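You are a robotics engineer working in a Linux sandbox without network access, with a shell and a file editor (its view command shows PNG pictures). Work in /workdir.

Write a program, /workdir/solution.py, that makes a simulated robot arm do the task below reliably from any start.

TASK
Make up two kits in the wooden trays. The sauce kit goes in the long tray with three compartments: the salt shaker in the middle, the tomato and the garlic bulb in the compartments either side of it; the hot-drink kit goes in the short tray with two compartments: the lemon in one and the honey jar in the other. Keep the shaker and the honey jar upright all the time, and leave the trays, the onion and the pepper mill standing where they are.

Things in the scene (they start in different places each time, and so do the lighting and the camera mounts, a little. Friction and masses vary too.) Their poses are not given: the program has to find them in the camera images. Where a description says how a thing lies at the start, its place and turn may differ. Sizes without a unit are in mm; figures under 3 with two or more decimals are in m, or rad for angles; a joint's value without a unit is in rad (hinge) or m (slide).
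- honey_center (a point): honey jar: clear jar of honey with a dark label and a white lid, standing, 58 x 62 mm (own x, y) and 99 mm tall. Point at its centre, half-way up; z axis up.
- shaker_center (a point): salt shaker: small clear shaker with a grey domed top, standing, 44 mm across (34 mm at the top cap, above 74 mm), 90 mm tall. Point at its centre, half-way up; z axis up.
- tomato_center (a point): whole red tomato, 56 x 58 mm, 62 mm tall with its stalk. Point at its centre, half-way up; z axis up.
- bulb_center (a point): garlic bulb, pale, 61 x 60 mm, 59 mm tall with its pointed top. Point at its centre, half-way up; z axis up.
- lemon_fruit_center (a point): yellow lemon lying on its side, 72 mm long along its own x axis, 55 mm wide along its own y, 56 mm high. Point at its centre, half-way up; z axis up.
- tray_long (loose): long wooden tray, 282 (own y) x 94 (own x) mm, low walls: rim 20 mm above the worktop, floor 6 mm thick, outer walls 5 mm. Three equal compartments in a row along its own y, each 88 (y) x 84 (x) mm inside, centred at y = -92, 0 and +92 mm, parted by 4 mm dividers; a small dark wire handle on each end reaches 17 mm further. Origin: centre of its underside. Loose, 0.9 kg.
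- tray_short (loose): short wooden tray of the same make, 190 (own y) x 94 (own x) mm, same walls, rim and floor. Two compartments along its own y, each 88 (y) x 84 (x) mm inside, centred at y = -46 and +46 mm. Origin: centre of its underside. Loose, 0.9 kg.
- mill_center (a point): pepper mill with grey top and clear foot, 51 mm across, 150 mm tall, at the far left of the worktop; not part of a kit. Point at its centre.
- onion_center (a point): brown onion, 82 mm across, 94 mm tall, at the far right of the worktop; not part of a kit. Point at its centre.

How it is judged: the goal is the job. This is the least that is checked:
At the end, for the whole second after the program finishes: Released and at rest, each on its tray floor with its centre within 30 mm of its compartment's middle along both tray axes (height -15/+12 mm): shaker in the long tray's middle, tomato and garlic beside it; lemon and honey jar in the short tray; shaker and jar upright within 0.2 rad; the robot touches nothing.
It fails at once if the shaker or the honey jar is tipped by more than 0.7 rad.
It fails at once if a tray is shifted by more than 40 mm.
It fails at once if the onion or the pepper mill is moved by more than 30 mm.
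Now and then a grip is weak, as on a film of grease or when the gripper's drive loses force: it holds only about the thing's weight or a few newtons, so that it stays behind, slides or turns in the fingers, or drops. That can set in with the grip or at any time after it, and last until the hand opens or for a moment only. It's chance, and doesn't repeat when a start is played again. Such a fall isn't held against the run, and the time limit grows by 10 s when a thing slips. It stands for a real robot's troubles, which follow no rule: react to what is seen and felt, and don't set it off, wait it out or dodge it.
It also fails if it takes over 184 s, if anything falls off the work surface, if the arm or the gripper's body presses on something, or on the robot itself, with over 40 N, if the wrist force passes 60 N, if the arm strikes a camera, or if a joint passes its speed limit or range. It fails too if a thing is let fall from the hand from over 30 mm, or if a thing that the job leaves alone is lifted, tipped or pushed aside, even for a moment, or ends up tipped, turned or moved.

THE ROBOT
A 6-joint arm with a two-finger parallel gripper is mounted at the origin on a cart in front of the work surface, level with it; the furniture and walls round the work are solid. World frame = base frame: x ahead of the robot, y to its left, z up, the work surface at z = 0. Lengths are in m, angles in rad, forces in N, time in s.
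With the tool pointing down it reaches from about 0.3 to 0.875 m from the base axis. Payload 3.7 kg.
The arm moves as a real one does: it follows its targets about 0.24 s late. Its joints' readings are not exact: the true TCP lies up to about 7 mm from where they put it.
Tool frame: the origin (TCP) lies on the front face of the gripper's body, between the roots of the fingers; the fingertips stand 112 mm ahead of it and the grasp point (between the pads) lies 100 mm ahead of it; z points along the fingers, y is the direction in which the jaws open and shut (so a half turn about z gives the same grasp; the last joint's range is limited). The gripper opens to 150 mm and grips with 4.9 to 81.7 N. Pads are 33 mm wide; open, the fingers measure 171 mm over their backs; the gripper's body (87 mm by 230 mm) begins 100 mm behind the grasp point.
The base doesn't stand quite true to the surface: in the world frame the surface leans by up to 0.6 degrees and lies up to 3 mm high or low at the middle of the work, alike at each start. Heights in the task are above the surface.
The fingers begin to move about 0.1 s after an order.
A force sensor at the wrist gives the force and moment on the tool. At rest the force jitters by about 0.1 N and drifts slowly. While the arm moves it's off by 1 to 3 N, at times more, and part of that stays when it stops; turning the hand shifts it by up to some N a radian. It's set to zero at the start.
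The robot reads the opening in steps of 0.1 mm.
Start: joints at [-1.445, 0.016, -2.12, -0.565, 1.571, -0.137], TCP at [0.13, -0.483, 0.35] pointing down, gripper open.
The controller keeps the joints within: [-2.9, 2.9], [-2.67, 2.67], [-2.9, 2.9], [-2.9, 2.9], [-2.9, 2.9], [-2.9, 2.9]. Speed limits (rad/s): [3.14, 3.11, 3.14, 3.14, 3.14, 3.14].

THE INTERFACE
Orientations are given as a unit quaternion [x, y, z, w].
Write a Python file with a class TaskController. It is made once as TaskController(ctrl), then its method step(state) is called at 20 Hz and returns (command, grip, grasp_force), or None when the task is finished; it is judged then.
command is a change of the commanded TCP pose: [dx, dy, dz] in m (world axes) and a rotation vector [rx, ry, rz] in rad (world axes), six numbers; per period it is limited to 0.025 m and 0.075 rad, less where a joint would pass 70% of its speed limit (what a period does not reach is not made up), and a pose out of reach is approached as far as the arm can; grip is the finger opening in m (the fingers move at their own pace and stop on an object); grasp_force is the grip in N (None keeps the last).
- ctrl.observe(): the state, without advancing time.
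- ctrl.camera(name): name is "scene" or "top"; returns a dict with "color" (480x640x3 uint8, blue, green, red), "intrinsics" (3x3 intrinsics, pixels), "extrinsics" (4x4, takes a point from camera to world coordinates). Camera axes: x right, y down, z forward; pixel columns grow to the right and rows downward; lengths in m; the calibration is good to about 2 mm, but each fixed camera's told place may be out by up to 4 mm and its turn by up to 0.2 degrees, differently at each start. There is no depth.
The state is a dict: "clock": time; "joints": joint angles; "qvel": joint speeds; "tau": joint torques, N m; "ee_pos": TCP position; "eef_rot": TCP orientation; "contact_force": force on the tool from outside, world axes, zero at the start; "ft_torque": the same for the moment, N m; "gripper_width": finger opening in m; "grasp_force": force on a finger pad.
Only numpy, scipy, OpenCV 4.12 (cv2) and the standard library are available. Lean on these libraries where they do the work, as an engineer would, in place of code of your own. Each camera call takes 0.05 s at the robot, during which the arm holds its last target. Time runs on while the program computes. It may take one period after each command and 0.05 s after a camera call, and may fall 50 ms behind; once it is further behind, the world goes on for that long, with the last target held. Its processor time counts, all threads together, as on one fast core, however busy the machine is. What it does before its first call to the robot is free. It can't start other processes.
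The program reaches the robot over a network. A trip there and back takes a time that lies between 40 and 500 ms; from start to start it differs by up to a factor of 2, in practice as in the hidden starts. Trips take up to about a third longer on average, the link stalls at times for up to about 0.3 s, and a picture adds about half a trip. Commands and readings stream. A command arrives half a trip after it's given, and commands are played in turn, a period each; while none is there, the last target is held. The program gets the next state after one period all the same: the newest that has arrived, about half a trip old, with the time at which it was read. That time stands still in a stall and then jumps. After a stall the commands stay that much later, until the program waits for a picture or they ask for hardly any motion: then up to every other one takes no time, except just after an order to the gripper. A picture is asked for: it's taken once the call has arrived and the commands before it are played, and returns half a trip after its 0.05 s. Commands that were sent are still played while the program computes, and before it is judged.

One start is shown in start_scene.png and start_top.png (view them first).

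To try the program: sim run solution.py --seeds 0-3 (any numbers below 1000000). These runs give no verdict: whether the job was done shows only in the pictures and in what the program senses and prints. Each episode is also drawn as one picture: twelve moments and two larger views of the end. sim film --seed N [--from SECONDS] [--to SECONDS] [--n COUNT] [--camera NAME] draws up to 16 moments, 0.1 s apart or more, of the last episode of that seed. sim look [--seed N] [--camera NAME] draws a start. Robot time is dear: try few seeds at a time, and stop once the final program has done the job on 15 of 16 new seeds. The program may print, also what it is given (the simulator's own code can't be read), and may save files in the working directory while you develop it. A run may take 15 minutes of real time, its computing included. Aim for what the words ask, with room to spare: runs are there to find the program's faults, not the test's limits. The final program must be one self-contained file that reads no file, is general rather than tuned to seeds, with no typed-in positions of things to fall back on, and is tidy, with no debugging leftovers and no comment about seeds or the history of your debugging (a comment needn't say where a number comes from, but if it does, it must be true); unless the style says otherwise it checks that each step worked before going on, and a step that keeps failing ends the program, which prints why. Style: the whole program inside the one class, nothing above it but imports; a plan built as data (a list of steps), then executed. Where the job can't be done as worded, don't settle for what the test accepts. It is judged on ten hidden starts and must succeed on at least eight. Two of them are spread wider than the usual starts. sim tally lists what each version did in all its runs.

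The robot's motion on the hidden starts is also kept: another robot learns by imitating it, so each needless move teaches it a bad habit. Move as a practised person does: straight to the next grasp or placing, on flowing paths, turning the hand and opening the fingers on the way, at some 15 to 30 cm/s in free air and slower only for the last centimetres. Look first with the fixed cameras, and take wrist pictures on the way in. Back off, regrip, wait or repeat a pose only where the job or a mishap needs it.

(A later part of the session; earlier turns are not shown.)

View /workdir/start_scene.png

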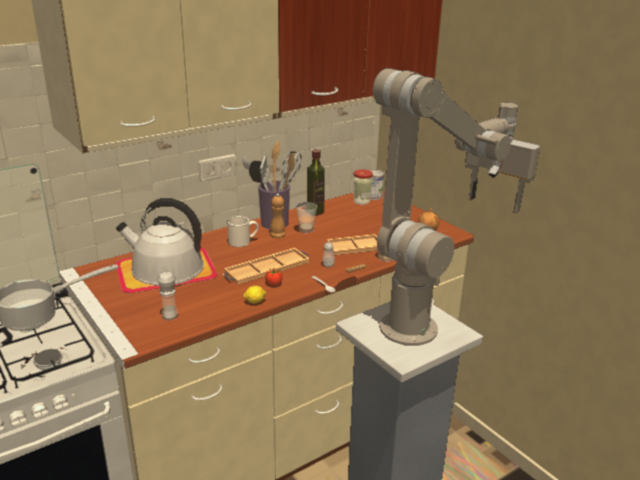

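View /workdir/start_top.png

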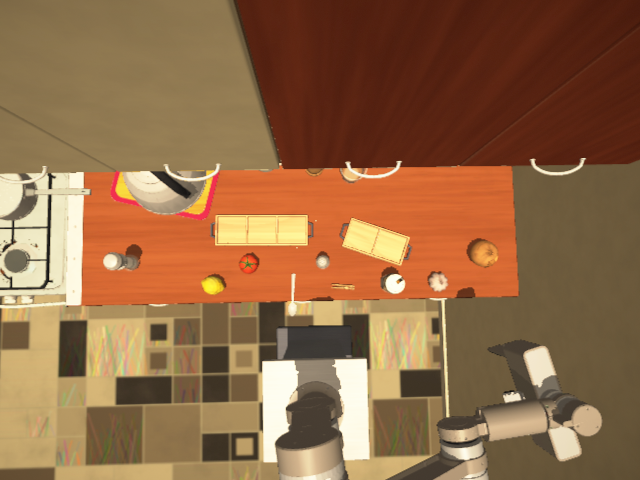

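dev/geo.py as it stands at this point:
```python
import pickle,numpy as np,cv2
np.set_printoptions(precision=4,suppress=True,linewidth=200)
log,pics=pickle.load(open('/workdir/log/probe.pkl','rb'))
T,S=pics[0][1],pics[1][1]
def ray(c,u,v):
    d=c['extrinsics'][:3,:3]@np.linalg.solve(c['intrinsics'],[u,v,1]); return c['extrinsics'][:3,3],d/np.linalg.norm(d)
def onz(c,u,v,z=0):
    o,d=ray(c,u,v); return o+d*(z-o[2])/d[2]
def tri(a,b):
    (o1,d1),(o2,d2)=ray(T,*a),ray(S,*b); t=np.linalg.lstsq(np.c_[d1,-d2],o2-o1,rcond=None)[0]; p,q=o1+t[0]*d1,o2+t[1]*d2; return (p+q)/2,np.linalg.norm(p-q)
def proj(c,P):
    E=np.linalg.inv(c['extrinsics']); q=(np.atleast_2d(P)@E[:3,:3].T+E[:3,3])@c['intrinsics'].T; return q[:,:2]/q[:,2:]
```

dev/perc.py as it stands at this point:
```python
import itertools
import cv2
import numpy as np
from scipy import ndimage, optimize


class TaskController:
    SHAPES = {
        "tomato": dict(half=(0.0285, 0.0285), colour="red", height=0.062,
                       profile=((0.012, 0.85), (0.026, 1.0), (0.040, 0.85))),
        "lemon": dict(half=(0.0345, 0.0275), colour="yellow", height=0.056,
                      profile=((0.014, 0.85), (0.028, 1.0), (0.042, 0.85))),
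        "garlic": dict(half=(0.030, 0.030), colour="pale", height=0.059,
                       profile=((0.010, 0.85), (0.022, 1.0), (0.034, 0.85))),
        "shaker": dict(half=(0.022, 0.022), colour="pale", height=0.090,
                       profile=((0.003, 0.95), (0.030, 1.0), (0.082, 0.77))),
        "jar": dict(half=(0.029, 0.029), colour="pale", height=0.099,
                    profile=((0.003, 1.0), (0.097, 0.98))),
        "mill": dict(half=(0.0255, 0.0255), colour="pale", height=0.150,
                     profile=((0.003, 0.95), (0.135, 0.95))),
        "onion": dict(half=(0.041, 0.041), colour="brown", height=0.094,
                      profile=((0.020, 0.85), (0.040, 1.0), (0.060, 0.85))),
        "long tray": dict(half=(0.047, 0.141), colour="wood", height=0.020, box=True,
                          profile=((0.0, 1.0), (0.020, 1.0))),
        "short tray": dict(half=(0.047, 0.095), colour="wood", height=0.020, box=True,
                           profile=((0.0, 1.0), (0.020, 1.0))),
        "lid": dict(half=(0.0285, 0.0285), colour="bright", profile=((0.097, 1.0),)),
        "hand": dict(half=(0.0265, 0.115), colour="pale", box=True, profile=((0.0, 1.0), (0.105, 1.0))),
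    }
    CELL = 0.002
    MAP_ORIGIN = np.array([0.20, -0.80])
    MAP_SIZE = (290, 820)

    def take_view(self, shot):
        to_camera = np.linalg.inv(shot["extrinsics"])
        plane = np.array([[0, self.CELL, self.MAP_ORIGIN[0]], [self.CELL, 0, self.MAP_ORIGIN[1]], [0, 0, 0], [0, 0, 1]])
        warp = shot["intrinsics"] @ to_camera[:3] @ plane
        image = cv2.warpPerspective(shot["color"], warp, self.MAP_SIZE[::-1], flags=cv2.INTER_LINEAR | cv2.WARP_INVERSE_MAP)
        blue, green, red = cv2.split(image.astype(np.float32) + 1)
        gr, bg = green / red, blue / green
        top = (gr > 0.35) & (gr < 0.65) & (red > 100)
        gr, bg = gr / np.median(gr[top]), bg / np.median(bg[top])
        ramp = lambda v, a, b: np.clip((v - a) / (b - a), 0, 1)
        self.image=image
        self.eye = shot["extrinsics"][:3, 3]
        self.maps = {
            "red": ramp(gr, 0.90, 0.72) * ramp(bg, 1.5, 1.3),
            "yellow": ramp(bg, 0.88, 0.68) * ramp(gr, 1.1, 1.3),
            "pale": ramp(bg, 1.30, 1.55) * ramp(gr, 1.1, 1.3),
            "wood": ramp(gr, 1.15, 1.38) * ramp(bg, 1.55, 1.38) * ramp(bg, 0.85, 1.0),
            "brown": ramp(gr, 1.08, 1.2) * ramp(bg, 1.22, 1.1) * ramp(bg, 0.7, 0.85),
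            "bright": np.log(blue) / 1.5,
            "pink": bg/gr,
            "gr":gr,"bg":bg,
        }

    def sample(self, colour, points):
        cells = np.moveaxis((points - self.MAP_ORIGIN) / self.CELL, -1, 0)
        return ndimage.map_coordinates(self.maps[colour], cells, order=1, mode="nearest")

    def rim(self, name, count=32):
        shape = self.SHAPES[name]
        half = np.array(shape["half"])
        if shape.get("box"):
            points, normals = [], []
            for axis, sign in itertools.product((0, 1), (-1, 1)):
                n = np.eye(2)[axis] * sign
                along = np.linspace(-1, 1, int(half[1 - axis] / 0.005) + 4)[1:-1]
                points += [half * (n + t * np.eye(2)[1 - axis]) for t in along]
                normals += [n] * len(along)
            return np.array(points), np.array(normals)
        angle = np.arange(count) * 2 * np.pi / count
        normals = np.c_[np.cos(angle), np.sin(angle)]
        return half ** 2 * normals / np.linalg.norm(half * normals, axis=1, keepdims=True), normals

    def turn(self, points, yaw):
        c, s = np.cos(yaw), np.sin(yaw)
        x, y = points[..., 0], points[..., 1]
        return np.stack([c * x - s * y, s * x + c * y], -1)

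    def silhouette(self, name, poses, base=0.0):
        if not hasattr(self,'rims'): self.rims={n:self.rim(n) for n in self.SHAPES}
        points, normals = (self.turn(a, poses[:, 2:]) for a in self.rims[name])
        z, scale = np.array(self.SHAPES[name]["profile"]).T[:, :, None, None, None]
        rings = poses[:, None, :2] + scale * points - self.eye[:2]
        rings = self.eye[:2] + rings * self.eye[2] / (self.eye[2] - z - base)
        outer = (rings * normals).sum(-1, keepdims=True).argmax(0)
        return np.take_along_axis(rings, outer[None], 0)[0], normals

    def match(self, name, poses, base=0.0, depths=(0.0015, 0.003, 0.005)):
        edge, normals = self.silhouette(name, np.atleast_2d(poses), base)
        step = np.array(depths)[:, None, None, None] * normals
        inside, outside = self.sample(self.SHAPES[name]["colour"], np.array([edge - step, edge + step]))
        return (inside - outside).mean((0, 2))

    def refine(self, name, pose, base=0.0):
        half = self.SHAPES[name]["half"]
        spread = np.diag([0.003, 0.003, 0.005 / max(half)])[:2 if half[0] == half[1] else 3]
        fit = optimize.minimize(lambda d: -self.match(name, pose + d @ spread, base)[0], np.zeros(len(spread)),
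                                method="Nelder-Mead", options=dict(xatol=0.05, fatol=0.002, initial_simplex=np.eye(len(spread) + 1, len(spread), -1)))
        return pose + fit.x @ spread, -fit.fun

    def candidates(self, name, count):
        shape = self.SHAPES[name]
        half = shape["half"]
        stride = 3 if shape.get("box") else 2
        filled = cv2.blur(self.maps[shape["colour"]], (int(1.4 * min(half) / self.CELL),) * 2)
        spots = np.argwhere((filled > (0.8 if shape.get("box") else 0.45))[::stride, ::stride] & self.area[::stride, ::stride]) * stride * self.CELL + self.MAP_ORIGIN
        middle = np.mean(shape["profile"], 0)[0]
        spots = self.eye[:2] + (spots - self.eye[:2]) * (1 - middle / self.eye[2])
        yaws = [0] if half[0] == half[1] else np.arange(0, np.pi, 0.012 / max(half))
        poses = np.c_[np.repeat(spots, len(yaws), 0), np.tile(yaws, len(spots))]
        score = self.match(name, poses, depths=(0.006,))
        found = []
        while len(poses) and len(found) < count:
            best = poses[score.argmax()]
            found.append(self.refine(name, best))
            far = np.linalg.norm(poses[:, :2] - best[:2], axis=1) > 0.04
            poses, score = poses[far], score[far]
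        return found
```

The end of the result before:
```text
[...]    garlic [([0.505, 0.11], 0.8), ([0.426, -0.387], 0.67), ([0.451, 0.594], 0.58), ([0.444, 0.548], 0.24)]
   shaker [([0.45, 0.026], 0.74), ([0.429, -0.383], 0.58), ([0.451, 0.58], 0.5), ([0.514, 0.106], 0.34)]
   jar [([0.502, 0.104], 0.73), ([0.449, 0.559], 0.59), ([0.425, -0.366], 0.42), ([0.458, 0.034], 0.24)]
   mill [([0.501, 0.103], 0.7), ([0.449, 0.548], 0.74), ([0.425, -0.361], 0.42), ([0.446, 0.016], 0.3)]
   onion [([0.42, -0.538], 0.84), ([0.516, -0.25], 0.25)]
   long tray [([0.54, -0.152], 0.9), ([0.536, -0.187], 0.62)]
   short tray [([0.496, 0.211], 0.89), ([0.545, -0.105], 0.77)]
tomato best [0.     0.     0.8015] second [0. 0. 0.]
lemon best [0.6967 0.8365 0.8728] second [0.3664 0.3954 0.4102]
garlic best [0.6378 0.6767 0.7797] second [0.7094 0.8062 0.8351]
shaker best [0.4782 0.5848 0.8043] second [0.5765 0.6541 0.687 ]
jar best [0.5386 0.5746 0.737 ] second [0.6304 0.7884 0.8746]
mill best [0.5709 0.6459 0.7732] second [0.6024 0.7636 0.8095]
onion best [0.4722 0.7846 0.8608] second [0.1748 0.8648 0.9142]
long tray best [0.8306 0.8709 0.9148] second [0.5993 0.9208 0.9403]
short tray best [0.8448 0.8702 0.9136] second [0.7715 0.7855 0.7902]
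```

```bash
cd /workdir/dev; cat > t2.py <<'E'
from geo import *
from perc import TaskController as TC
import time,itertools
L=pickle.load(open('/workdir/log/looks.pkl','rb'))
t=TC(); R={}; tiles=[]
P=('mill','jar','garlic','shaker')
for s in range(0,140):
    t.take_view(L[s]); t.area=np.zeros(t.MAP_SIZE,bool); t.area[72:225,85:740]=1
    C=[t.candidates(n,5) for n in P]
    def feat(n,p):
        z=t.SHAPES[n]['height']*.9; c=t.eye[:2]+(p[:2]-t.eye[:2])*t.eye[2]/(t.eye[2]-z)
        pts=c+np.vstack([t.rims[n][0]*k for k in (.3,.5,.7)])
        return [np.median(t.sample(k,pts)) for k in ('pink','gr','bg','bright')]
    best=max((c for c in itertools.product(*C) if all(np.linalg.norm(a[0][:2]-b[0][:2])>.05 for a,b in itertools.combinations(c,2))),key=lambda c:sum(x[1] for x in c)+c[0][0][1])
    R[s]=[(p,q,feat(n,p)) for n,(p,q) in zip(P,best)]
    row=[]
    for n,(p,q) in zip(P,best):
        e=t.silhouette(n,p[None])[0][0]; c=((e.mean(0)-t.MAP_ORIGIN)/t.CELL).round().astype(int)
        im=cv2.resize(np.hstack([t.image[c[0]-22:c[0]+22,c[1]-33:c[1]+33],cv2.cvtColor((t.maps['pale']*255).astype(np.uint8),8)[c[0]-22:c[0]+22,c[1]-33:c[1]+33]]),None,fx=3.5,fy=3.5,interpolation=cv2.INTER_LINEAR)
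        for k in (0,66):
          for x in (((e-t.MAP_ORIGIN)/t.CELL-c+[22.5,33.5+k])*3.5-.5): cv2.circle(im,(int(round(x[1])),int(round(x[0]))),1,(255,0,0),-1)
        row.append(im)
    if s in (1,5,10,13,33,56,94,106,117,132): tiles.append(np.hstack(row))
cv2.imwrite('/tmp/a.png',np.vstack(tiles))
F=np.array([[[x[1]]+x[2] for x in R[s]] for s in R])
for i,n in enumerate(P): print(n); print(np.percentile(F[:,i],[0,3,50,97,100],axis=0).T)
print(np.sort(F[:,2,1]-F[:,1,1])[:20]); print(np.sort(F[:,2,1]-F[:,3,1])[:20]); print(np.argsort(F[:,2,1]-F[:,1,1])[:20])
E
python3 t2.py
```

View /tmp/a.png

```text
mill
[[0.5983 0.6248 0.7798 0.8762 0.9052]
 [0.8844 0.8942 0.9341 0.9967 1.0059]
 [1.837  1.843  1.9124 1.9867 1.9914]
 [1.6337 1.6598 1.7827 1.9374 1.9981]
 [3.502  3.539  3.5965 3.6586 3.6679]]
jar
[[0.3236 0.3822 0.7741 0.9105 0.9361]
 [0.8906 0.9077 0.9681 1.0545 1.0629]
 [1.2905 1.6293 1.9653 2.029  2.0429]
 [1.3593 1.5257 1.9088 2.0791 2.1143]
 [3.0787 3.3734 3.6697 3.6917 3.6942]]
garlic
[[0.5397 0.6183 0.7578 0.8484 0.875 ]
 [0.8927 0.9127 0.9361 0.9755 1.002 ]
 [1.601  1.6329 1.7551 1.9391 2.0346]
 [1.5268 1.5578 1.6435 1.8151 1.9004]
 [3.1493 3.3462 3.455  3.6528 3.663 ]]
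shaker
[[0.4782 0.5487 0.8043 0.9092 0.9222]
 [0.8748 0.8889 0.9196 0.9652 0.9771]
 [1.6616 1.7304 1.8297 1.8687 1.8852]
 [1.5415 1.5605 1.6559 1.7662 1.7778]
 [3.1798 3.3922 3.4609 3.5408 3.5767]]
[-0.1144 -0.1123 -0.1102 -0.1099 -0.1073 -0.105  -0.1049 -0.1011 -0.101  -0.1008 -0.1006 -0.0979 -0.0958 -0.0954 -0.0946 -0.0919 -0.0901 -0.0865 -0.0856 -0.0845]
[-0.0175 -0.0166 -0.0106 -0.009  -0.0085 -0.0079 -0.0076 -0.0071 -0.0044 -0.0032 -0.0032 -0.0031 -0.0029 -0.0028 -0.0028 -0.002  -0.0015 -0.0015 -0.0013 -0.0007]
[ 24 114   4  98 116  15  64   5  93 137  22  16  51  83 115  36   8  99  86 136]
```

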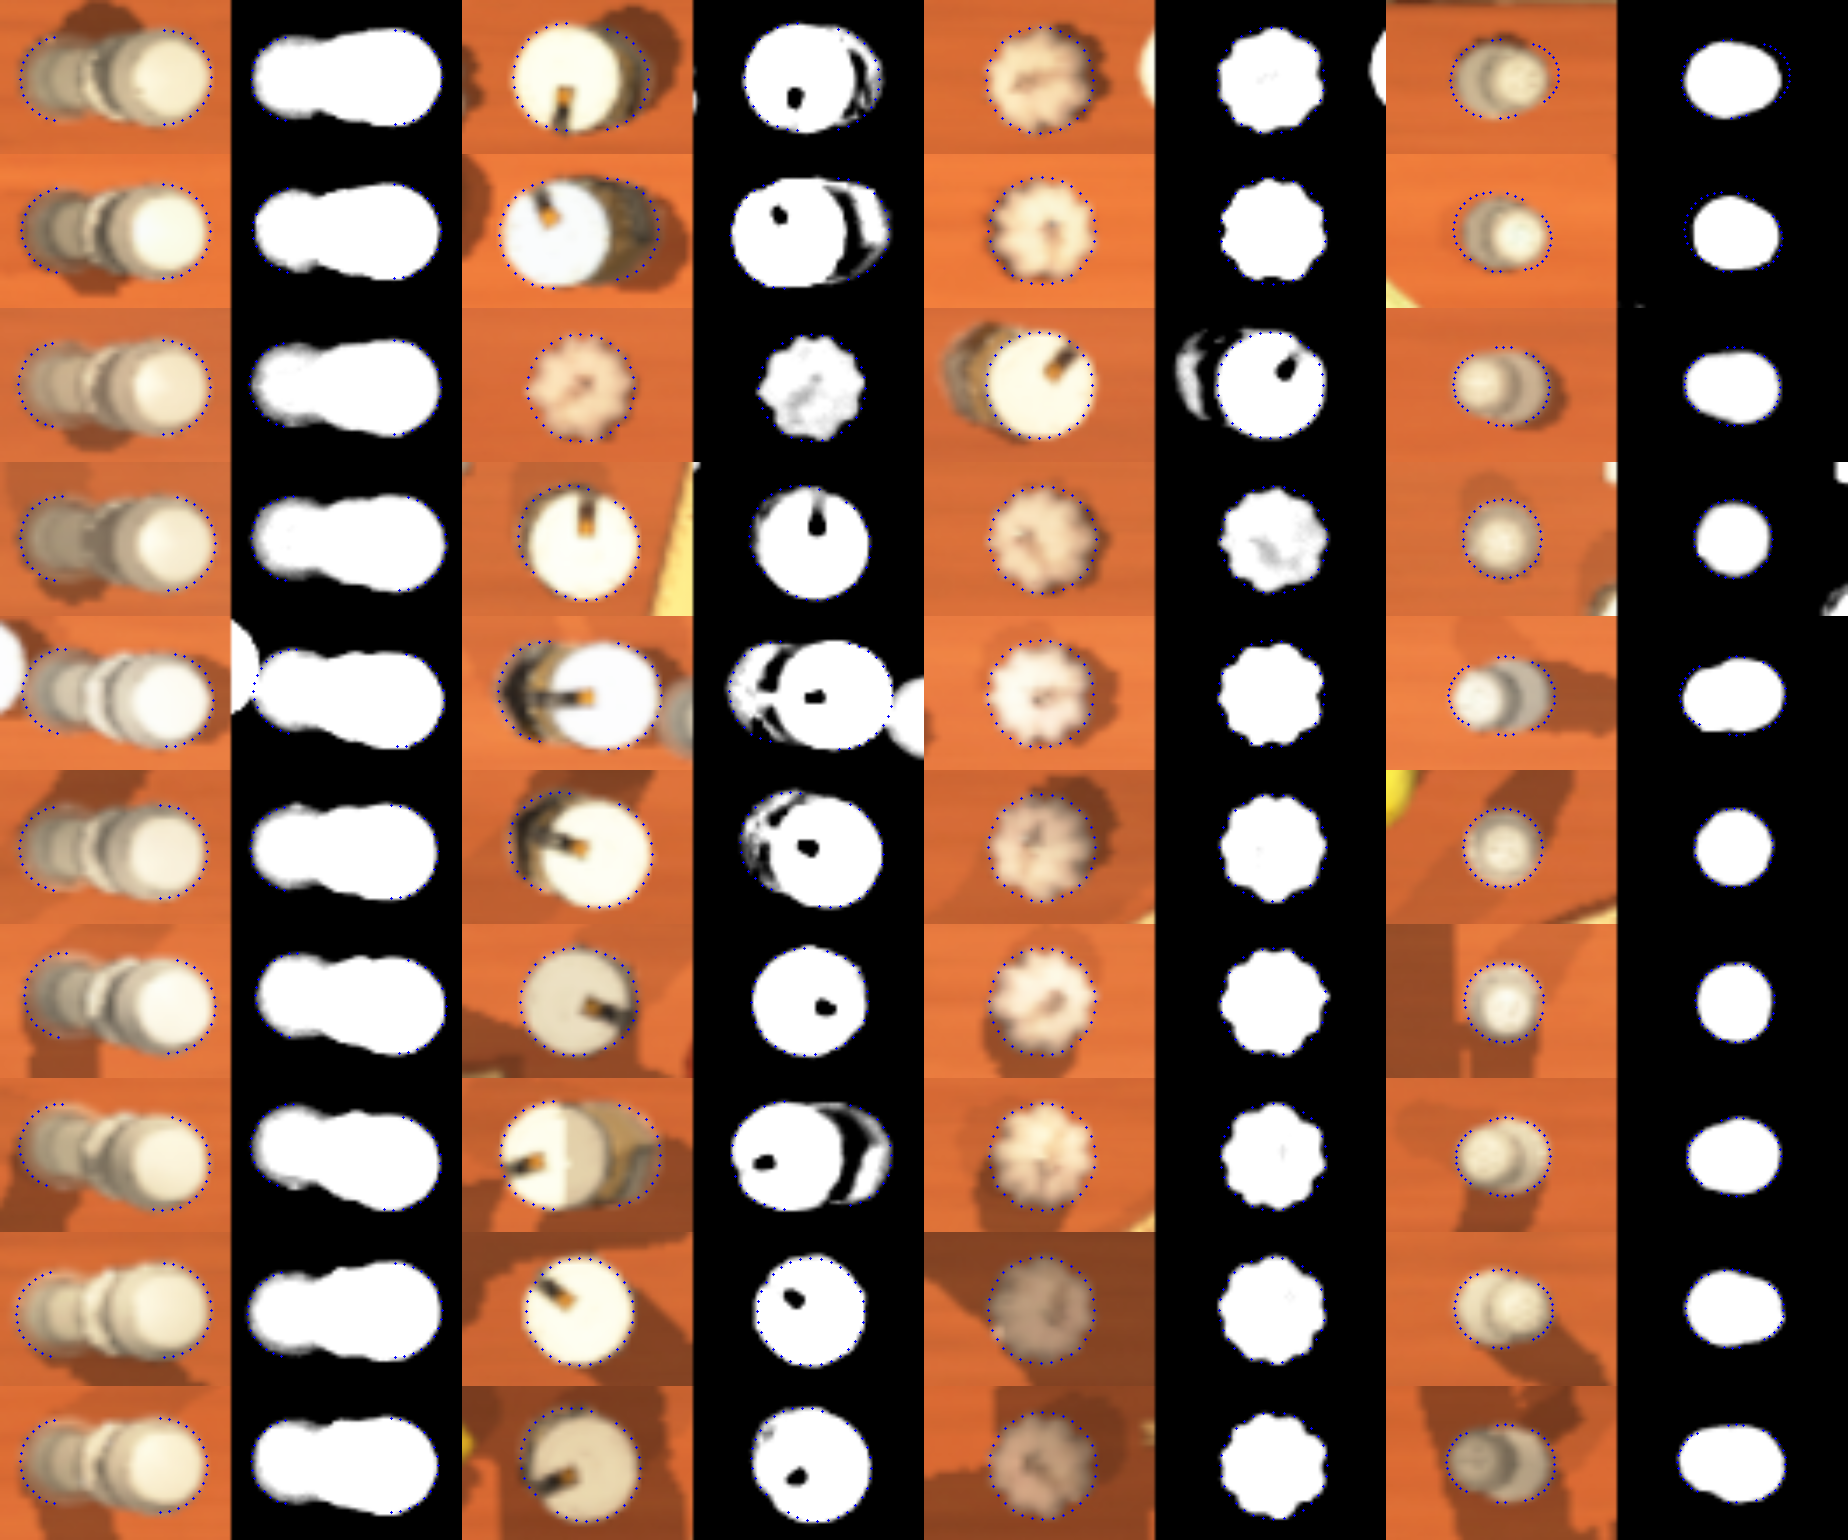

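```bash
cd /workdir; cat > solution.py <<'E'
import itertools
from collections import Counter, deque

import cv2
import numpy as np
from scipy import ndimage, optimize


class TaskController:
    """Makes up the sauce kit and the hot-drink kit.

    The top camera gives the pose of every thing and tray. From these a plan is
    built (a list of steps) and executed. Each step checks its own outcome; after
    a mishap the hand stands back, and what is left is seen and planned afresh.

    A thing's pose is (x, y, yaw). The hand always points down, and its pose is
    (x, y, z, yaw), yaw being the heading of the tool's x axis.
    """

    # half: half sizes along own x and y. profile: (height, scale of the outline)
    # of the slices that make up the silhouette seen on the colour map `colour`.
    # tips: height of the fingertips above the thing's underside when it is held.
    SHAPES = {
        "tomato": dict(half=(0.0285, 0.0285), height=0.062, tips=0.018, colour="red",
                       profile=((0.014, 0.85), (0.027, 0.98), (0.040, 0.85))),
        "lemon": dict(half=(0.0345, 0.0275), height=0.056, tips=0.018, colour="yellow",
                      profile=((0.014, 0.85), (0.028, 0.98), (0.042, 0.85))),
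        "garlic": dict(half=(0.030, 0.030), height=0.059, tips=0.017, colour="pale",
                       profile=((0.012, 0.85), (0.023, 0.96), (0.034, 0.85))),
        "shaker": dict(half=(0.022, 0.022), height=0.090, tips=0.040, colour="pale",
                       profile=((0.006, 0.90), (0.030, 0.94), (0.080, 0.68))),
        "jar": dict(half=(0.030, 0.030), height=0.099, tips=0.052, colour="white",
                    profile=((0.094, 0.94),)),
        "mill": dict(half=(0.0255, 0.0255), height=0.150, colour="pale",
                     profile=((0.006, 0.85), (0.125, 0.98), (0.145, 0.8))),
        "onion": dict(half=(0.041, 0.041), height=0.094, colour="brown",
                      profile=((0.020, 0.85), (0.040, 1.0), (0.060, 0.85))),
        "long tray": dict(half=(0.047, 0.141), height=0.020, box=True, colour="wood",
                          profile=((0.0, 1.0), (0.020, 1.0))),
        "short tray": dict(half=(0.047, 0.095), height=0.020, box=True, colour="wood",
                           profile=((0.0, 1.0), (0.020, 1.0))),
        "hand": dict(half=(0.0265, 0.115), box=True, colour="pale",
                     profile=((0.0, 1.0), (0.105, 1.0))),
    }
    # Each thing's tray, and the compartments it may go in (along the tray's y).
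    KITS = {
        "shaker": ("long tray", (0.0,)),
        "tomato": ("long tray", (-0.092, 0.092)),
        "garlic": ("long tray", (-0.092, 0.092)),
        "lemon": ("short tray", (-0.046, 0.046)),
        "jar": ("short tray", (-0.046, 0.046)),
    }
    TRAYS = ("long tray", "short tray")
    TRAY_FLOOR, TRAY_RIM, TRAY_HANDLE = 0.006, 0.020, 0.017
    IN_PLACE = 0.020            # greatest offset from a compartment's middle
    SURFACE = (0.0, 0.0, 0.0)   # worktop height = a + b x + c y

    # The picture is redrawn on the plane z = 0, rows along x and columns along y.
    CELL, MAP_ORIGIN, MAP_SIZE = 0.002, np.array([0.22, -0.80]), (280, 820)
    MIN_MATCH = 0.4

    FINGER_LENGTH, FINGER_THICK, PAD_HALF = 0.112, 0.0105, 0.0165
    BODY_CENTRE, BODY_HALF = np.array([-0.0165, 0.0]), np.array([0.0435, 0.115])
    WRIST_RANGE = 2.6           # of the last joint, with a margin
    ARM_OFFSET = 0.068          # sideways from the base axis to the arm's plane
    MIN_RADIUS = 0.35
    HEADROOM = 0.265            # TCP height that keeps the wrist under the wall cupboards
    YAWS = np.radians(np.arange(-180, 180, 5))

    PERIOD = 0.05
    SPEED, ACCELERATION, TOUCH_SPEED = 0.28, 0.7, 0.03
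    YAW_LEVER = 0.23            # metres of path that a radian of turn counts for
    LEAD = 0.10                 # seconds by which commands anticipate the arm's lag
    GRIP_FORCE, TOUCH_FORCE, KNOCK_FORCE = 18.0, 2.5, 9.0
    MAX_TRIES = 4

    def __init__(self, ctrl):
        cv2.setNumThreads(1)
        self.ctrl = ctrl
        self.outlines = {name: self.outline(name) for name in self.SHAPES}
        self.poses = {}         # where things and trays are, as the camera tells it
        self.sightings = []     # (place of the hand, camera's minus joints' idea of it)
        self.forces = deque(maxlen=14)
        self.opening = 0.15
        self.held = None
        self.program = self.run()

    def step(self, state):
        self.state = state
        self.forces.append(np.array(state["contact_force"]))
        return next(self.program, None)

    # ------------------------------------------------------------------ executive

    def run(self):
        self.target = self.hand_pose()
        failures = Counter()
        while True:
            problem = yield from self.survey()
            if problem:
                print(f"Stopped: {problem}.")
                return
            plan = self.make_plan()
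            if not plan:
                print("Both kits are made up.")
                return
            for step in plan:
                name = step.get("thing")
                if step["do"] == "reach":
                    failures[name] += 1
                    if failures[name] > self.MAX_TRIES:
                        print(f"Stopped: the {name} is not in its place after {self.MAX_TRIES} tries.")
                        return
                problem = yield from getattr(self, step["do"])(step)
                if problem:
                    print(f"Step '{step['do']}' failed: {problem}.")
                    yield from self.stand_back({"blind": True})
                    break

    # ----------------------------------------------------------------- perception

    def survey(self):
        """Finds everything; after the first time, waits until nothing is rolling."""
        recheck = bool(self.poses)
        before = {name: self.poses[name] for name in self.KITS if recheck}
        for _ in range(8):
            self.take_view()
            missing = self.find_all()
            if not missing:
                moved = [n for n in before if np.linalg.norm(self.poses[n][:2] - before[n][:2]) > 0.002
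                         and self.compartment(n) is None]
                if not moved:
                    self.find_clutter()
                    return None
                before = {name: self.poses[name] for name in self.KITS}
            yield from self.hold(4)
        if missing:
            return f"the {missing} is not to be seen standing on the worktop"
        return f"the {moved[0]} does not come to rest"

    def take_view(self):
        """Turns a top picture into colour maps. Channel ratios, taken relative to
        the worktop's, depend little on shadows or on the colour of the light."""
        shot = self.ctrl.camera("top")
        self.eye = np.array(shot["extrinsics"])[:3, 3]
        plane = np.array([[0, self.CELL, self.MAP_ORIGIN[0]], [self.CELL, 0, self.MAP_ORIGIN[1]],
                          [0, 0, 0], [0, 0, 1]])
        warp = shot["intrinsics"] @ np.linalg.inv(shot["extrinsics"])[:3] @ plane
        image = cv2.warpPerspective(shot["color"], warp, self.MAP_SIZE[::-1],
                                    flags=cv2.INTER_LINEAR | cv2.WARP_INVERSE_MAP)
        blue, green, red = cv2.split(image.astype(np.float32) + 1)
        gr, bg = green / red, blue / green
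        wood = (gr[::4, ::4] > 0.35) & (gr[::4, ::4] < 0.65) & (red[::4, ::4] > 100)
        gr, bg, blue = (m / np.median(m[::4, ::4][wood]) for m in (gr, bg, blue))

        def ramp(value, none, full):
            return np.clip((value - none) / (full - none), 0, 1)

        pale = ramp(bg, 1.28, 1.50) * ramp(gr, 1.1, 1.3)
        self.maps = {
            "pale": pale,
            "white": pale * ramp(blue, 1.7, 2.6),
            "red": ramp(gr, 0.92, 0.76) * ramp(bg, 1.5, 1.3),
            "yellow": ramp(bg, 0.88, 0.68) * ramp(gr, 1.1, 1.3),
            "wood": ramp(gr, 1.15, 1.38) * ramp(bg, 1.55, 1.38) * ramp(bg, 0.85, 1.0),
            "brown": ramp(gr, 1.08, 1.2) * ramp(bg, 1.22, 1.1) * ramp(bg, 0.7, 0.85),
            "worktop": ramp(np.abs(gr - 1), 0.25, 0.15),
        }

    def find_all(self):
        """Updates self.poses; returns the name of something not found, if any."""
        _, labels, stats, _ = cv2.connectedComponentsWithStats(np.uint8(self.maps["worktop"] > 0.9), connectivity=4)
        largest = np.uint8(labels == 1 + stats[1:, cv2.CC_STAT_AREA].argmax())
        largest = cv2.morphologyEx(largest, cv2.MORPH_OPEN, np.ones((7, 7)))
        self.worktop = cv2.fillConvexPoly(np.zeros_like(largest), cv2.convexHull(cv2.findNonZero(largest)), 1) > 0

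        found = {}
        for name in self.TRAYS:
            if name in self.poses:
                found[name] = self.refine(name, self.poses[name])
                continue
            taken = [pose for pose, _ in found.values()]
            options = [(pose, score) for pose, score in self.candidates(name, 3)
                       if all(self.box_distance(pose[:2], p, self.SHAPES["long tray"]["half"]) > 0 for p in taken)]
            if not options:
                return name
            found[name] = max(options, key=lambda option: option[1])
        for group in (("tomato",), ("lemon",), ("onion",), ("jar", "garlic", "shaker", "mill")):
            options = []
            for name in group:
                options.append(self.candidates(name, 2 + len(group)))
                if not options[-1]:
                    return name
            apart = [choice for choice in itertools.product(*options)
                     if all(np.hypot(*(a[0] - b[0])[:2]) > 0.048 for a, b in itertools.combinations(choice, 2))]
            if not apart:
                return " or the ".join(group)
            found.update(zip(group, max(apart, key=lambda choice: sum(score for _, score in choice))))
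        worst = min(found, key=lambda name: found[name][1])
        self.scores = {name: score for name, (_, score) in found.items()}
        if found[worst][1] < self.MIN_MATCH:
            return worst
        self.poses = {name: pose for name, (pose, _) in found.items()}
        return None

    def candidates(self, name, count):
        """The best few (pose, score) of a shape, from patches of its colour."""
        shape = self.SHAPES[name]
        half, stride = shape["half"], 2
        patches = cv2.morphologyEx(np.uint8(self.maps[shape["colour"]][::stride, ::stride] > 0.4),
                                   cv2.MORPH_CLOSE, np.ones((4, 4)))
        depth = cv2.distanceTransform(patches & self.worktop[::stride, ::stride], cv2.DIST_L2, 3) * stride * self.CELL
        fitting = (depth > (0.85 if shape.get("box") else 0.6) * min(half)) & (depth < 1.6 * min(half))
        spots = np.argwhere(fitting) * stride * self.CELL + self.MAP_ORIGIN
        if not len(spots):
            return []
        spots = self.lift(spots[::3 if shape.get("box") else 1], np.mean(shape["profile"], 0)[0])
        yaws = [0.0] if half[0] == half[1] else np.arange(0, np.pi, 0.012 / max(half))
        poses = np.c_[np.repeat(spots, len(yaws), 0), np.tile(yaws, len(spots))]
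        scores = self.match(name, poses, depths=(0.006,))
        found, floor = [], 0.5 * scores.max()
        while len(poses) and len(found) < count and scores.max() >= floor:
            best = poses[scores.argmax()]
            pose, score = self.refine(name, best)
            found.append((pose, score - self.tab_mismatch(name, pose)))
            far = np.linalg.norm(poses[:, :2] - best[:2], axis=1) > 0.04
            poses, scores = poses[far], scores[far]
        return found

    def tab_mismatch(self, name, pose):
        """Of the pale round things, only the jar's lid has an orange tab on it."""
        if name not in ("jar", "garlic"):
            return 0.0
        edge = self.silhouette(name, pose[None])[0][0]
        inner = edge.mean(0) + np.linspace(0, 0.65, 7)[:, None, None] * (edge - edge.mean(0))
        has_tab = self.sample("pale", inner).min() < 0.2
        return 0.3 * (has_tab != (name == "jar"))

    def refine(self, name, pose, base=0.0):
        """Climbs to the nearest best match of the shape's silhouette."""
        half = self.SHAPES[name]["half"]
        axes = np.diag([0.003, 0.003, 0.004 / max(half)])[:2 if half[0] == half[1] else 3]
        fit = optimize.minimize(
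            lambda d: -self.match(name, (pose + d @ axes)[None], base)[0], np.zeros(len(axes)), method="Nelder-Mead",
            options=dict(xatol=0.1, fatol=0.01, initial_simplex=np.eye(len(axes) + 1, len(axes), -1)))
        return pose + fit.x @ axes, -fit.fun

    def match(self, name, poses, base=0.0, depths=(0.0015, 0.003, 0.005)):
        """For each pose: the shape's colour just inside its silhouette less that just outside."""
        edge, normals = self.silhouette(name, poses, base)
        step = np.array(depths)[:, None, None, None] * normals
        inside, outside = self.sample(self.SHAPES[name]["colour"], np.array([edge - step, edge + step]))
        return (inside - outside).mean((0, 2))

    def silhouette(self, name, poses, base=0.0):
        """Edge points and normals of the shape as the camera casts it on the plane z = 0."""
        points, normals = (self.turn(a, poses[:, 2:]) for a in self.outlines[name])
        z, scale = np.array(self.SHAPES[name]["profile"]).T[:, :, None, None, None]
        slices = self.eye[:2] + (poses[:, None, :2] + scale * points - self.eye[:2]) / (1 - (z + base) / self.eye[2])
        outermost = (slices * normals).sum(-1, keepdims=True).argmax(0)
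        return np.take_along_axis(slices, outermost[None], 0)[0], normals

    def lift(self, points, z):
        """Where the camera's rays to these points of the plane z = 0 pass height z."""
        return self.eye[:2] + (points - self.eye[:2]) * (1 - z / self.eye[2])

    def sample(self, colour, points):
        cells = np.moveaxis((points - self.MAP_ORIGIN) / self.CELL, -1, 0)
        return ndimage.map_coordinates(self.maps[colour], cells, order=1, mode="nearest")

    def find_clutter(self):
        """Whatever else shows on the worktop is an obstacle. Bulky things and the
        part hidden by the cupboards count as tall, the rest as lying flat."""
        known = np.zeros(self.MAP_SIZE, np.uint8)
        for name, pose in self.poses.items():
            edge = np.vstack([self.silhouette(name, pose[None])[0][0], self.footprint(name, pose)])
            cells = np.int32((edge - self.MAP_ORIGIN) / self.CELL)[:, ::-1]
            cv2.fillConvexPoly(known, cv2.convexHull(np.ascontiguousarray(cells)), 1)
        other = (self.maps["worktop"] < 0.5) & (cv2.dilate(known, np.ones((9, 9))) == 0)
        other &= cv2.erode(np.uint8(self.worktop), np.ones((7, 7))) > 0
        hidden = np.maximum.accumulate(self.worktop, axis=0) & ~self.worktop
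        tall = cv2.morphologyEx(np.uint8(hidden | other & (self.maps["pale"] > 0.5)), cv2.MORPH_OPEN, np.ones((15, 15)))
        flat = cv2.morphologyEx(np.uint8(other), cv2.MORPH_OPEN, np.ones((2, 2)))

        def border(mask):
            contours = cv2.findContours(mask, cv2.RETR_LIST, cv2.CHAIN_APPROX_NONE)[0]
            cells = np.vstack([c[::4, 0, ::-1] for c in contours] + [np.zeros((1, 2))])
            return cells * self.CELL + self.MAP_ORIGIN

        self.clutter = [(border(flat), 0.015), (self.lift(border(tall), 0.15), 0.25)]

    def sight_hand(self):
        """Measures how far the camera and the joints disagree on the hand's place."""
        self.take_view()
        self.state = self.ctrl.observe()
        x, y, z, yaw = self.hand_pose()
        shifts = np.mgrid[-4:5, -4:5, 0:1].reshape(3, -1).T * 0.004
        poses = np.array([x, y, yaw]) + shifts
        pose, score = self.refine("hand", poses[self.match("hand", poses, z).argmax()], z)
        if score > 0.3 and abs(pose[2] - yaw) < 0.05 and np.hypot(*(pose[:2] - (x, y))) < 0.018:
            self.sightings.append((np.array([x, y]), pose[:2] - (x, y)))
        self.sight = (pose, score)

    def bias(self, place):
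        """Camera's minus joints' coordinates at a place, from the sightings near it."""
        if not self.sightings:
            return np.zeros(2)
        places, offsets = np.moveaxis(np.array(self.sightings), 1, 0)
        return np.average(offsets, 0, 1 / (0.1 ** 2 + ((places - place[:2]) ** 2).sum(1)))

    # ------------------------------------------------------------------- geometry

    def outline(self, name):
        """Points round a shape in its own frame, and their outward normals."""
        half = np.array(self.SHAPES[name]["half"])
        if not self.SHAPES[name].get("box"):
            normals = self.turn(np.array([1.0, 0.0]), np.arange(32) * np.pi / 16)
            return half ** 2 * normals / np.linalg.norm(half * normals, axis=1, keepdims=True), normals
        points, normals = [], []
        for axis, sign in itertools.product((0, 1), (-1, 1)):
            normal, along = sign * np.eye(2)[axis], np.eye(2)[1 - axis]
            for t in np.linspace(-0.92, 0.92, int(half[1 - axis] / 0.006) + 3):
                points.append(half * (normal + t * along))
                normals.append(normal)
        return np.array(points), np.array(normals)

    def footprint(self, name, pose):
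        points, normals = self.outlines[name]
        if name in self.TRAYS:
            at_handle = (normals[:, 1] != 0) & (np.abs(points[:, 0]) < 0.03)
            corners = np.array(self.SHAPES[name]["half"]) * list(itertools.product((-1, 1), repeat=2))
            points = np.vstack([points + self.TRAY_HANDLE * normals * at_handle[:, None], corners])
        return pose[:2] + self.turn(points, pose[2])

    @staticmethod
    def turn(points, yaw):
        c, s = np.cos(yaw), np.sin(yaw)
        x, y = points[..., 0], points[..., 1]
        return np.stack([c * x - s * y, s * x + c * y], -1)

    def box_distance(self, points, pose, half, centre=0.0):
        """Signed distance from points to a box carried by a pose (x, y, ..., yaw)."""
        beyond = np.abs(self.turn(points - pose[..., :2], -pose[..., -1]) - centre) - half
        return np.linalg.norm(np.maximum(beyond, 0), axis=-1) + np.minimum(beyond.max(-1), 0)

    def clearances(self, points, poses, half):
        """For each hand pose: how near the points come to a box round the fingers, and to the body."""
        gap = np.linalg.norm(points - poses[:, :2].mean(0), axis=1)
        points = points[gap <= max(gap.min(), 0.17 + np.hypot(*np.ptp(poses[:, :2], axis=0)) / 2)]
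        return (self.box_distance(points, poses[:, None], half).min(1),
                self.box_distance(points, poses[:, None], self.BODY_HALF, self.BODY_CENTRE).min(1))

    def obstacle(self, name, pose):
        return self.footprint(name, pose), self.SHAPES[name]["height"] + self.base_height(name, pose)

    def base_height(self, name, pose):
        in_tray = name in self.KITS and any(
            self.box_distance(pose[:2], self.poses[tray], self.SHAPES[tray]["half"]) < 0 for tray in self.TRAYS)
        return self.TRAY_FLOOR * in_tray

    def surface(self, place):
        return np.dot(self.SURFACE, (1, place[0], place[1]))

    def middle(self, name, offset):
        """Pose of a compartment of the tray that a thing belongs in."""
        tray = self.poses[self.KITS[name][0]]
        return tray + np.r_[self.turn(np.array([0.0, offset]), tray[2]), 0]

    def compartment(self, name):
        """The compartment that a thing is properly in, or None."""
        for offset in self.KITS[name][1]:
            if self.box_distance(self.poses[name][:2], self.middle(name, offset), self.IN_PLACE) < 0:
                return offset
        return None

    def width(self, name, across):
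        """Size of a thing between jaws whose hand is turned by `across` from the thing's x axis."""
        a, b = self.SHAPES[name]["half"]
        return 2 * np.hypot(a * np.sin(across), b * np.cos(across))

    # ------------------------------------------------------------------- planning

    def make_plan(self):
        """The steps that put away everything not yet in its compartment."""
        placed = {name: self.compartment(name) for name in self.KITS}
        todo = [name for name in self.KITS if placed[name] is None]
        if not todo:
            return []
        stops = self.choose_stops(todo, placed)
        yaws = self.choose_yaws(stops)
        plan = []
        for pick, place, pick_yaw, place_yaw in zip(stops[::2], stops[1::2], yaws[::2], yaws[1::2]):
            name, index = pick["thing"], np.abs(np.angle(np.exp(1j * (self.YAWS - pick_yaw)))).argmin()
            tips, room = self.SHAPES[name]["tips"], pick["room"][index]
            base = self.base_height(name, pick["pose"])
            if pick["rim room"][index] < 0.010:
                tips = max(tips, self.TRAY_RIM + 0.005 - base)
            else:
                room = min(room, pick["rim room"][index])
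            width = self.width(name, pick_yaw - pick["pose"][2])
            slack = np.clip(room / 2, 0.005, 0.012 if plan or self.sightings else 0.018)
            down = np.r_[place["pose"][:2], self.TRAY_FLOOR + tips + self.FINGER_LENGTH, place_yaw]
            plan += [
                {"do": "reach", "thing": name, "opening": width + 2 * slack,
                 "pose": np.r_[pick["pose"][:2], base + tips + self.FINGER_LENGTH, pick_yaw]},
                {"do": "grip", "thing": name, "width": width, "tips": tips},
                {"do": "carry", "thing": name, "pose": down},
                {"do": "set_down", "thing": name, "pose": down},
                {"do": "release", "thing": name, "pose": place["pose"]},
            ]
        return plan + [{"do": "stand_back", "blind": False}]

    def choose_stops(self, todo, placed):
        """Tries every order and share-out of compartments for the shortest way with
        room for the hand. Returns the stops: pick, place, pick, place, ..."""
        spots = {(name, None): self.poses[name] for name in self.KITS}
        spots.update({(name, offset): self.middle(name, offset) for name in todo for offset in self.KITS[name][1]})
        obstacles = {spot: self.obstacle(spot[0], pose) for spot, pose in spots.items()}
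        fixed = self.clutter + [self.obstacle(n, p) for n, p in self.poses.items() if n not in self.KITS]
        cache = {}

        def stop(spot, others):
            name, pose = spot[0], spots[spot]
            near = frozenset(other for other in others if np.hypot(*(spots[other] - pose)[:2]) < 0.13)
            if (spot, near) not in cache:
                cache[spot, near] = self.rate_stop(name, pose, spot[1] is None, fixed + [obstacles[o] for o in near])
            return cache[spot, near]

        def leg(start, end, others):
            a, b = spots[start][:2], spots[end][:2]
            if (start, end) not in cache:
                line = np.linspace(a, b, 30)
                cache[start, end] = np.hypot(*(b - a)), {
                    spot: top for spot, (_, top) in obstacles.items()
                    if np.linalg.norm(line - spots[spot][:2], axis=1).min() < 0.075}
            length, crossed = cache[start, end]
            return length + 1.5 * sum(top for spot, top in crossed.items() if spot in others)

        best = (np.inf, None)
        for offsets in itertools.product(*(self.KITS[name][1] for name in todo)):
            goal = {**placed, **dict(zip(todo, offsets))}
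            if len({(self.KITS[name][0], offset) for name, offset in goal.items()}) < len(goal):
                continue
            for order in itertools.permutations(todo):
                standing = {(name, None) for name in self.KITS}
                here, cost, stops = self.target[:2], 0.0, []
                for name in order:
                    start, end = (name, None), (name, goal[name])
                    standing.remove(start)
                    stops += [stop(start, standing), stop(end, standing)]
                    cost += np.hypot(*(spots[start][:2] - here)) + leg(start, end, standing)
                    cost += stops[-2]["least"] * (1 if len(stops) > 2 else 2) + stops[-1]["least"]
                    here = spots[end][:2]
                    standing.add(end)
                    if cost > best[0]:
                        break
                else:
                    best = (cost, stops)
        return best[1]

    def rate_stop(self, name, pose, picking, obstacles):
        """Cost of each hand yaw at a pick or a placing, in metres of detour it is worth."""
        shape = self.SHAPES[name]
        tips = shape["tips"] + self.base_height(name, pose)
        across = self.YAWS - pose[2] if picking else 0 * self.YAWS
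        half = np.c_[np.full(len(across), self.PAD_HALF if picking else max(shape["half"])),
                     self.width(name, across) / 2 + self.FINGER_THICK]
        poses = np.c_[np.tile(pose[:2], (len(across), 1)), self.YAWS]
        room, rim_room, body_room = np.ones((3, len(across)))
        for points, top in obstacles:
            fingers, body = self.clearances(points, poses, half[:, None])
            if top > self.TRAY_RIM + 0.001:
                room = np.minimum(room, fingers)
            elif picking and tips < top + 0.008:
                rim_room = np.minimum(rim_room, fingers)
            if top > tips + self.FINGER_LENGTH - 0.02:
                body_room = np.minimum(body_room, body)

        def tight(gap, wanted):
            return 0.5 * np.maximum(1 - gap / wanted, 0) ** 2 + 100 * np.maximum(0.008 - gap, 0)

        cost = tight(room, 0.036 if picking else 0.026) + tight(body_room, 0.03)
        cost += np.minimum(tight(rim_room, 0.03), 0.35)
        cost += (shape["half"][0] != shape["half"][1]) * np.sin(across) ** 2
        return {"thing": name, "pose": pose, "cost": cost, "least": cost.min(), "room": room, "rim room": rim_room}

    def facing(self, place):
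        """The hand yaw at which the last joint is at the middle of its range."""
        return np.arctan2(place[1], place[0]) - np.arcsin(self.ARM_OFFSET / np.hypot(place[0], place[1]))

    def choose_yaws(self, stops):
        """The hand's yaw at every stop: room to work with little turning (Viterbi)."""
        yaws, total, trail = self.target[3:], np.zeros(1), []
        for stop in stops:
            facing = self.facing(stop["pose"])
            wrist = np.angle(np.exp(1j * (self.YAWS - facing)))
            ways = total + 0.03 * ((facing + wrist)[:, None] - yaws) ** 2
            yaws = facing + wrist
            total = ways.min(1) + stop["cost"] + 0.003 * wrist ** 2 + 1e3 * (np.abs(wrist) > self.WRIST_RANGE)
            trail.append((yaws, ways.argmin(1)))
        index, chosen = total.argmin(), []
        for yaws, previous in reversed(trail):
            chosen.insert(0, yaws[index])
            index = previous[index]
        return chosen

    def route(self, goal, half, hang, least=0.0):
        """Corner points of a way from the present target to a goal: up, across and
        down. It keeps `hang` between the TCP and whatever passes under a box round
        the fingers, and bows sideways where that is better than climbing."""
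        start = self.target
        shift = self.bias(goal)
        holding = self.held and self.held["thing"]
        obstacles = [self.obstacle(n, p) for n, p in self.poses.items() if n != holding and n not in self.TRAYS]
        obstacles.append(self.clutter[1])
        u = np.linspace(0, 1, 31)
        sideways = self.turn(goal[:2] - start[:2], np.pi / 2) / max(np.hypot(*(goal - start)[:2]), 0.15)
        best = (np.inf, None)
        for bow in (0.0, 0.04, -0.04, 0.08, -0.08):
            way = np.linspace(start, goal, len(u))
            way[:, :2] += bow * np.sin(np.pi * u)[:, None] * sideways
            radius = np.linalg.norm(way[1:-1, :2], axis=1, keepdims=True)
            way[1:-1, :2] *= np.maximum(self.MIN_RADIUS / radius, 1)
            need = np.full(len(u), max(least, self.TRAY_RIM + hang))
            need[[0, -1]] = np.maximum(need[[0, -1]], way[[0, -1], 2])
            for points, top in obstacles:
                for gap, below in zip(self.clearances(points - shift, way, half), (hang, 0.025)):
                    margin = min([0.018] + [end - 0.003 for end in gap[[0, -1]] if end > 0.006 or top > 0.2])
                    need = np.where(gap < margin, np.maximum(need, top + below), need)
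            way[:, 2] = self.roof(need)
            way = np.vstack([start, way, goal])
            cost = np.linalg.norm(np.diff(way[:, :3], axis=0), axis=1).sum() + way[2:-2, 2].max()
            cost += 20 * max(need[1:-1].max() - self.HEADROOM, 0)
            if holding:
                cost += 20 * (min(start[0], goal[0]) - way[:, 0].min())
            if cost < best[0]:
                best = (cost, way)
            if need[1:-1].max() <= need[[0, -1]].max():
                break
        return best[1]

    @staticmethod
    def roof(heights):
        """The lowest concave curve over evenly spaced heights."""
        slopes = optimize.isotonic_regression(np.diff(heights), increasing=False).x
        return heights[0] + np.r_[0, np.cumsum(slopes)]

    def trajectory(self, corners, end_speed):
        """Rounds the corners and times the way: one hand pose per period."""
        scale = np.array([1, 1, 1, self.YAW_LEVER])

        def resample(points):
            arc = np.r_[0, np.cumsum(np.linalg.norm(np.diff(points, axis=0), axis=1) + 1e-9)]
            even = np.linspace(0, arc[-1], int(arc[-1] / 0.002) + 3)
            return np.stack([np.interp(even, arc, column) for column in points.T], 1), even

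        points, _ = resample(corners * scale)
        padded = np.pad(points, ((40, 40), (0, 0)), mode="reflect", reflect_type="odd")
        points, arc = resample(ndimage.gaussian_filter1d(padded, 10, axis=0)[40:-40])
        bend = np.linalg.norm(np.gradient(np.gradient(points, arc, axis=0), arc, axis=0), axis=1)
        limit = np.minimum(np.sqrt(1.0 / (bend + 1e-6)), np.minimum(self.SPEED, 0.04 + 4 * (arc[-1] - arc))) ** 2
        limit[[0, -1]] = 0, end_speed ** 2
        gain = 2 * self.ACCELERATION * arc
        limit = np.minimum.accumulate(limit - gain) + gain
        speed = np.sqrt(np.maximum(np.minimum.accumulate((limit + gain)[::-1])[::-1] - gain, 1e-8))
        times = np.r_[0, np.cumsum(2 * np.diff(arc) / (speed[1:] + speed[:-1]))]
        ticks = np.linspace(0, times[-1], int(times[-1] / self.PERIOD) + 2)
        poses = np.stack([np.interp(ticks, times, column) for column in points.T], 1) / scale
        lead = self.LEAD / self.PERIOD * np.gradient(poses, axis=0)
        lead[-1] *= end_speed > 0
        return (poses + lead)[1:]

    # --------------------------------------------------------- sensing and moving

    def hand_pose(self):
        x, y = self.state["eef_rot"][:2]
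        place = np.array(self.state["ee_pos"])
        facing = self.facing(place)
        return np.r_[place, facing + np.angle(np.exp(1j * (2 * np.arctan2(y, x) - facing)))]

    def to_arm(self, pose):
        """A hand pose given by the camera and above the worktop, in the arm's terms."""
        return pose + np.r_[-self.bias(pose), self.surface(pose), 0]

    def push(self):
        """Force that has come on in the last moments, free of the sensor's slow offset."""
        forces = np.array(self.forces)
        return forces[-2:].mean(0) - np.median(forces[:8], axis=0)

    def lost(self):
        return self.state["gripper_width"] < 0.6 * self.held["width"]

    def command(self, pose):
        change = pose - self.target
        change /= max(1, np.linalg.norm(change[:3]) / 0.02, abs(change[3]) / 0.07)
        self.target = self.target + change
        return np.r_[change[:3], 0, 0, change[3]], self.opening, self.GRIP_FORCE

    def hold(self, periods, until=lambda: False):
        """Keeps still until a condition holds; returns whether it came to."""
        for _ in range(periods):
            if until():
                return True
            yield self.command(self.target)
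        return until()

    def follow(self, corners, end_speed=0.0, opening=None):
        """Moves along a way, setting the fingers once it has left its first upright
        stretch. Returns "knock" or "lost" if it had to break off."""
        previous = self.target
        for pose in self.trajectory(corners, end_speed):
            if np.linalg.norm(self.push()) > self.KNOCK_FORCE:
                yield from self.yield_to_contact()
                return "knock"
            if self.held and self.lost():
                yield from self.brake(self.target - previous)
                return "lost"
            if opening and (pose[2] > corners[1, 2] - 0.003 or np.hypot(*(pose - corners[0])[:2]) > 0.04):
                self.opening = opening
            previous = self.target
            yield self.command(pose)
        return None

    def brake(self, change):
        for share in (0.6, 0.3, 0.1):
            yield self.command(self.target + share * change)

    def yield_to_contact(self):
        """Brings the target, which runs ahead, back to where the hand was stopped."""
        stopped = self.hand_pose()
        while np.abs(self.target - stopped).max() > 1e-6:
            yield self.command(stopped)
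        self.forces.clear()

    # ---------------------------------------------------------------------- steps

    def reach(self, step):
        goal = self.to_arm(step["pose"])
        half = self.PAD_HALF, max(step["opening"], min(self.opening, 0.1)) / 2 + self.FINGER_THICK
        way = self.route(goal, half, self.FINGER_LENGTH + 0.025)
        if (yield from self.follow(way, opening=step["opening"])):
            return f"the hand met something on its way to the {step['thing']}"
        yield from self.hold(2)
        return None

    def grip(self, step):
        name, open_width = step["thing"], self.opening
        self.opening = 0.0
        yield from self.hold(4)
        self.sight_hand()
        hand = self.hand_pose()
        if np.linalg.norm((hand - self.target)[:3]) > 0.008 or np.linalg.norm(self.push()) > self.KNOCK_FORCE:
            problem = f"the fingers did not get down round the {name}"
        elif not (yield from self.hold(25, lambda: self.state["grasp_force"] > 0.6 * self.GRIP_FORCE)):
            problem = f"no firm hold on the {name}"
        elif abs(self.state["gripper_width"] - step["width"]) > 0.015:
            problem = f"what the fingers hold is not as wide as the {name}"
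        else:
            ahead = self.turn(self.poses[name][:2] - hand[:2] - self.bias(hand), -hand[3])[0]
            self.held = {"thing": name, "width": self.state["gripper_width"], "tips": step["tips"], "ahead": ahead}
            return None
        self.opening = open_width
        yield from self.hold(20, lambda: self.state["gripper_width"] > open_width - 0.004)
        return problem

    def carry(self, step):
        """Brings the held thing to just above the tray's floor."""
        name, held = step["thing"], self.held
        goal = self.to_arm(step["pose"])
        goal[:3] += np.r_[-self.turn(np.array([held["ahead"], 0.0]), goal[3]), 0.008]
        half = max(self.SHAPES[name]["half"]), held["width"] / 2 + self.FINGER_THICK
        for margin in (0.04, 0.06):
            way = self.route(goal, half, self.FINGER_LENGTH + held["tips"] + margin)
            outcome = yield from self.follow(way, self.TOUCH_SPEED)
            if outcome == "lost":
                self.held = None
                return f"the {name} slipped out of the fingers"
            held["landed"] = outcome == "knock"
            if outcome is None or np.hypot(*(self.target - goal)[:2]) < 0.01:
                return None
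        return f"the {name} keeps meeting something on the way"

    def set_down(self, step):
        """Lowers the thing until the wrist feels the tray take it."""
        name = step["thing"]
        lowest = self.to_arm(step["pose"])[2] - 0.014
        if self.held["landed"]:
            return None
        for _ in range(80):
            if self.lost():
                self.held = None
                return f"the {name} slipped out of the fingers"
            height = self.hand_pose()[2]
            if self.push()[2] > self.TOUCH_FORCE:
                yield self.command(np.r_[self.target[:2], height, self.target[3]])
                return None
            if height < lowest + 0.002:
                break
            below = max(self.target[2] - self.TOUCH_SPEED * self.PERIOD, height - 0.012, lowest)
            yield self.command(np.r_[self.target[:2], min(below, self.target[2]), self.target[3]])
        print(f"The {name} is at the tray's floor, but no touch was felt; the last look will check it.")
        return None

    def release(self, step):
        name, width = step["thing"], self.state["gripper_width"]
        self.opening = max(width, self.held["width"]) + 0.014
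        opened = yield from self.hold(30, lambda: self.state["gripper_width"] > width + 0.003)
        self.held = None
        self.poses[name] = np.r_[step["pose"][:2], self.target[3]]
        return None if opened else f"the fingers did not let go of the {name}"

    def stand_back(self, step):
        """Takes the hand up and back over the worktop's front edge, out of the camera's
        view. When blind, it does not trust the things to be where they were."""
        front = np.flatnonzero(self.worktop.any(1))[0] * self.CELL + self.MAP_ORIGIN[0]
        x = front - 0.01
        side = np.sqrt(max(self.MIN_RADIUS ** 2 - x ** 2, 0))
        y = np.copysign(max(abs(self.target[1]), side), self.target[1])
        facing = self.facing((x, y))
        yaws = [yaw for yaw in (-np.pi, 0.0, np.pi) if abs(yaw - facing) < self.WRIST_RANGE]
        goal = np.array([x, y, self.HEADROOM, min(yaws, key=lambda yaw: abs(yaw - self.target[3]))])
        half = self.PAD_HALF, self.state["gripper_width"] / 2 + self.FINGER_THICK
        way = self.route(goal, half, self.FINGER_LENGTH + 0.025, least=0.25 if step["blind"] else 0.0)
        outcome = yield from self.follow(way)
        yield from self.hold(3)
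        return outcome and "the hand met something on its way back"
E
cat > dev/t3.py <<'E'
import sys; sys.path.insert(0,'/workdir')
from geo import *
from solution import TaskController as TC
import time
L=pickle.load(open('/workdir/log/looks.pkl','rb'))
class C:
    def camera(s,n): return s.shot
def load(s):
    c=C(); c.shot=L[s]; t=TC(c); t.state=log[0][0]; t.target=t.hand_pose(); return t
if __name__=='__main__':
  S=[];tiles=[];TT=[]
  for s in sorted(L):
    t=load(s); t0=time.process_time(); t.take_view(); m=t.find_all(); 
    if m: print(s,'MISSING',m,getattr(t,'scores',None)); continue
    t.find_clutter(); t1=time.process_time(); plan=t.make_plan(); TT.append((t1-t0,time.process_time()-t1))
    S.append(list(t.scores.values()))
    im=L[s]['color'].copy(); im=cv2.resize(im,None,fx=2,fy=2)
    def dr(P,z,col):
        for u in proj(L[s],np.c_[P,np.full(len(P),z)]): cv2.circle(im,(int(u[0]*2+1),int(u[1]*2+1)),1,col,-1)
    for n,p in t.poses.items():
        dr(t.silhouette(n,p[None])[0][0],0,(255,0,0)); u=proj(L[s],np.r_[p[:2],0.05])[0]*2
        if 'tray' not in n: cv2.putText(im,n[0].upper(),(int(u[0])-5,int(u[1])+5),0,.6,(0,0,0),2)
    dr(t.clutter[0][0],0,(0,255,0)); dr(t.clutter[1][0],0.15,(255,255,0))
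    for k,st in enumerate(plan):
        if st['do'] in('reach','carry'):
            p=st['pose']; w=st.get('opening',0.06)/2
            for sg in(-1,1):
                q=p[:2]+t.turn(np.array([[-.0165,sg*w],[.0165,sg*w],[.0165,sg*(w+.0105)],[-.0165,sg*(w+.0105)]]),p[3])
                cv2.fillPoly(im,[np.int32(proj(L[s],np.c_[q,[.03]*4])*2+1)],(0,0,0) if st['do']=='reach' else (120,0,120))
            if st['do']=='carry': cv2.putText(im,str(k//5+1)+st['thing'][0],tuple(np.int32(proj(L[s],np.r_[p[:2],0])[0]*2+[-10,5])),0,.5,(0,0,200),1)
    cy=int(proj(L[s],[.53,0,0])[0,1]*2); tile=im[cy-150:cy+150,170:1110].copy(); cv2.putText(tile,str(s),(5,25),0,.8,(255,255,255),2); tiles.append(tile)
  print(list(t.scores)); print(np.percentile(S,[0,3,50],axis=0)); print(np.argmin(S,0)); print('time',np.mean(TT,0),np.max(TT,0))
  for k in range(0,len(tiles)-11,12): cv2.imwrite(f'/tmp/p{k//12}.png',np.vstack([np.hstack(tiles[i:i+2]) for i in range(k,k+12,2)]))
E
cd dev; python3 t3.py
```

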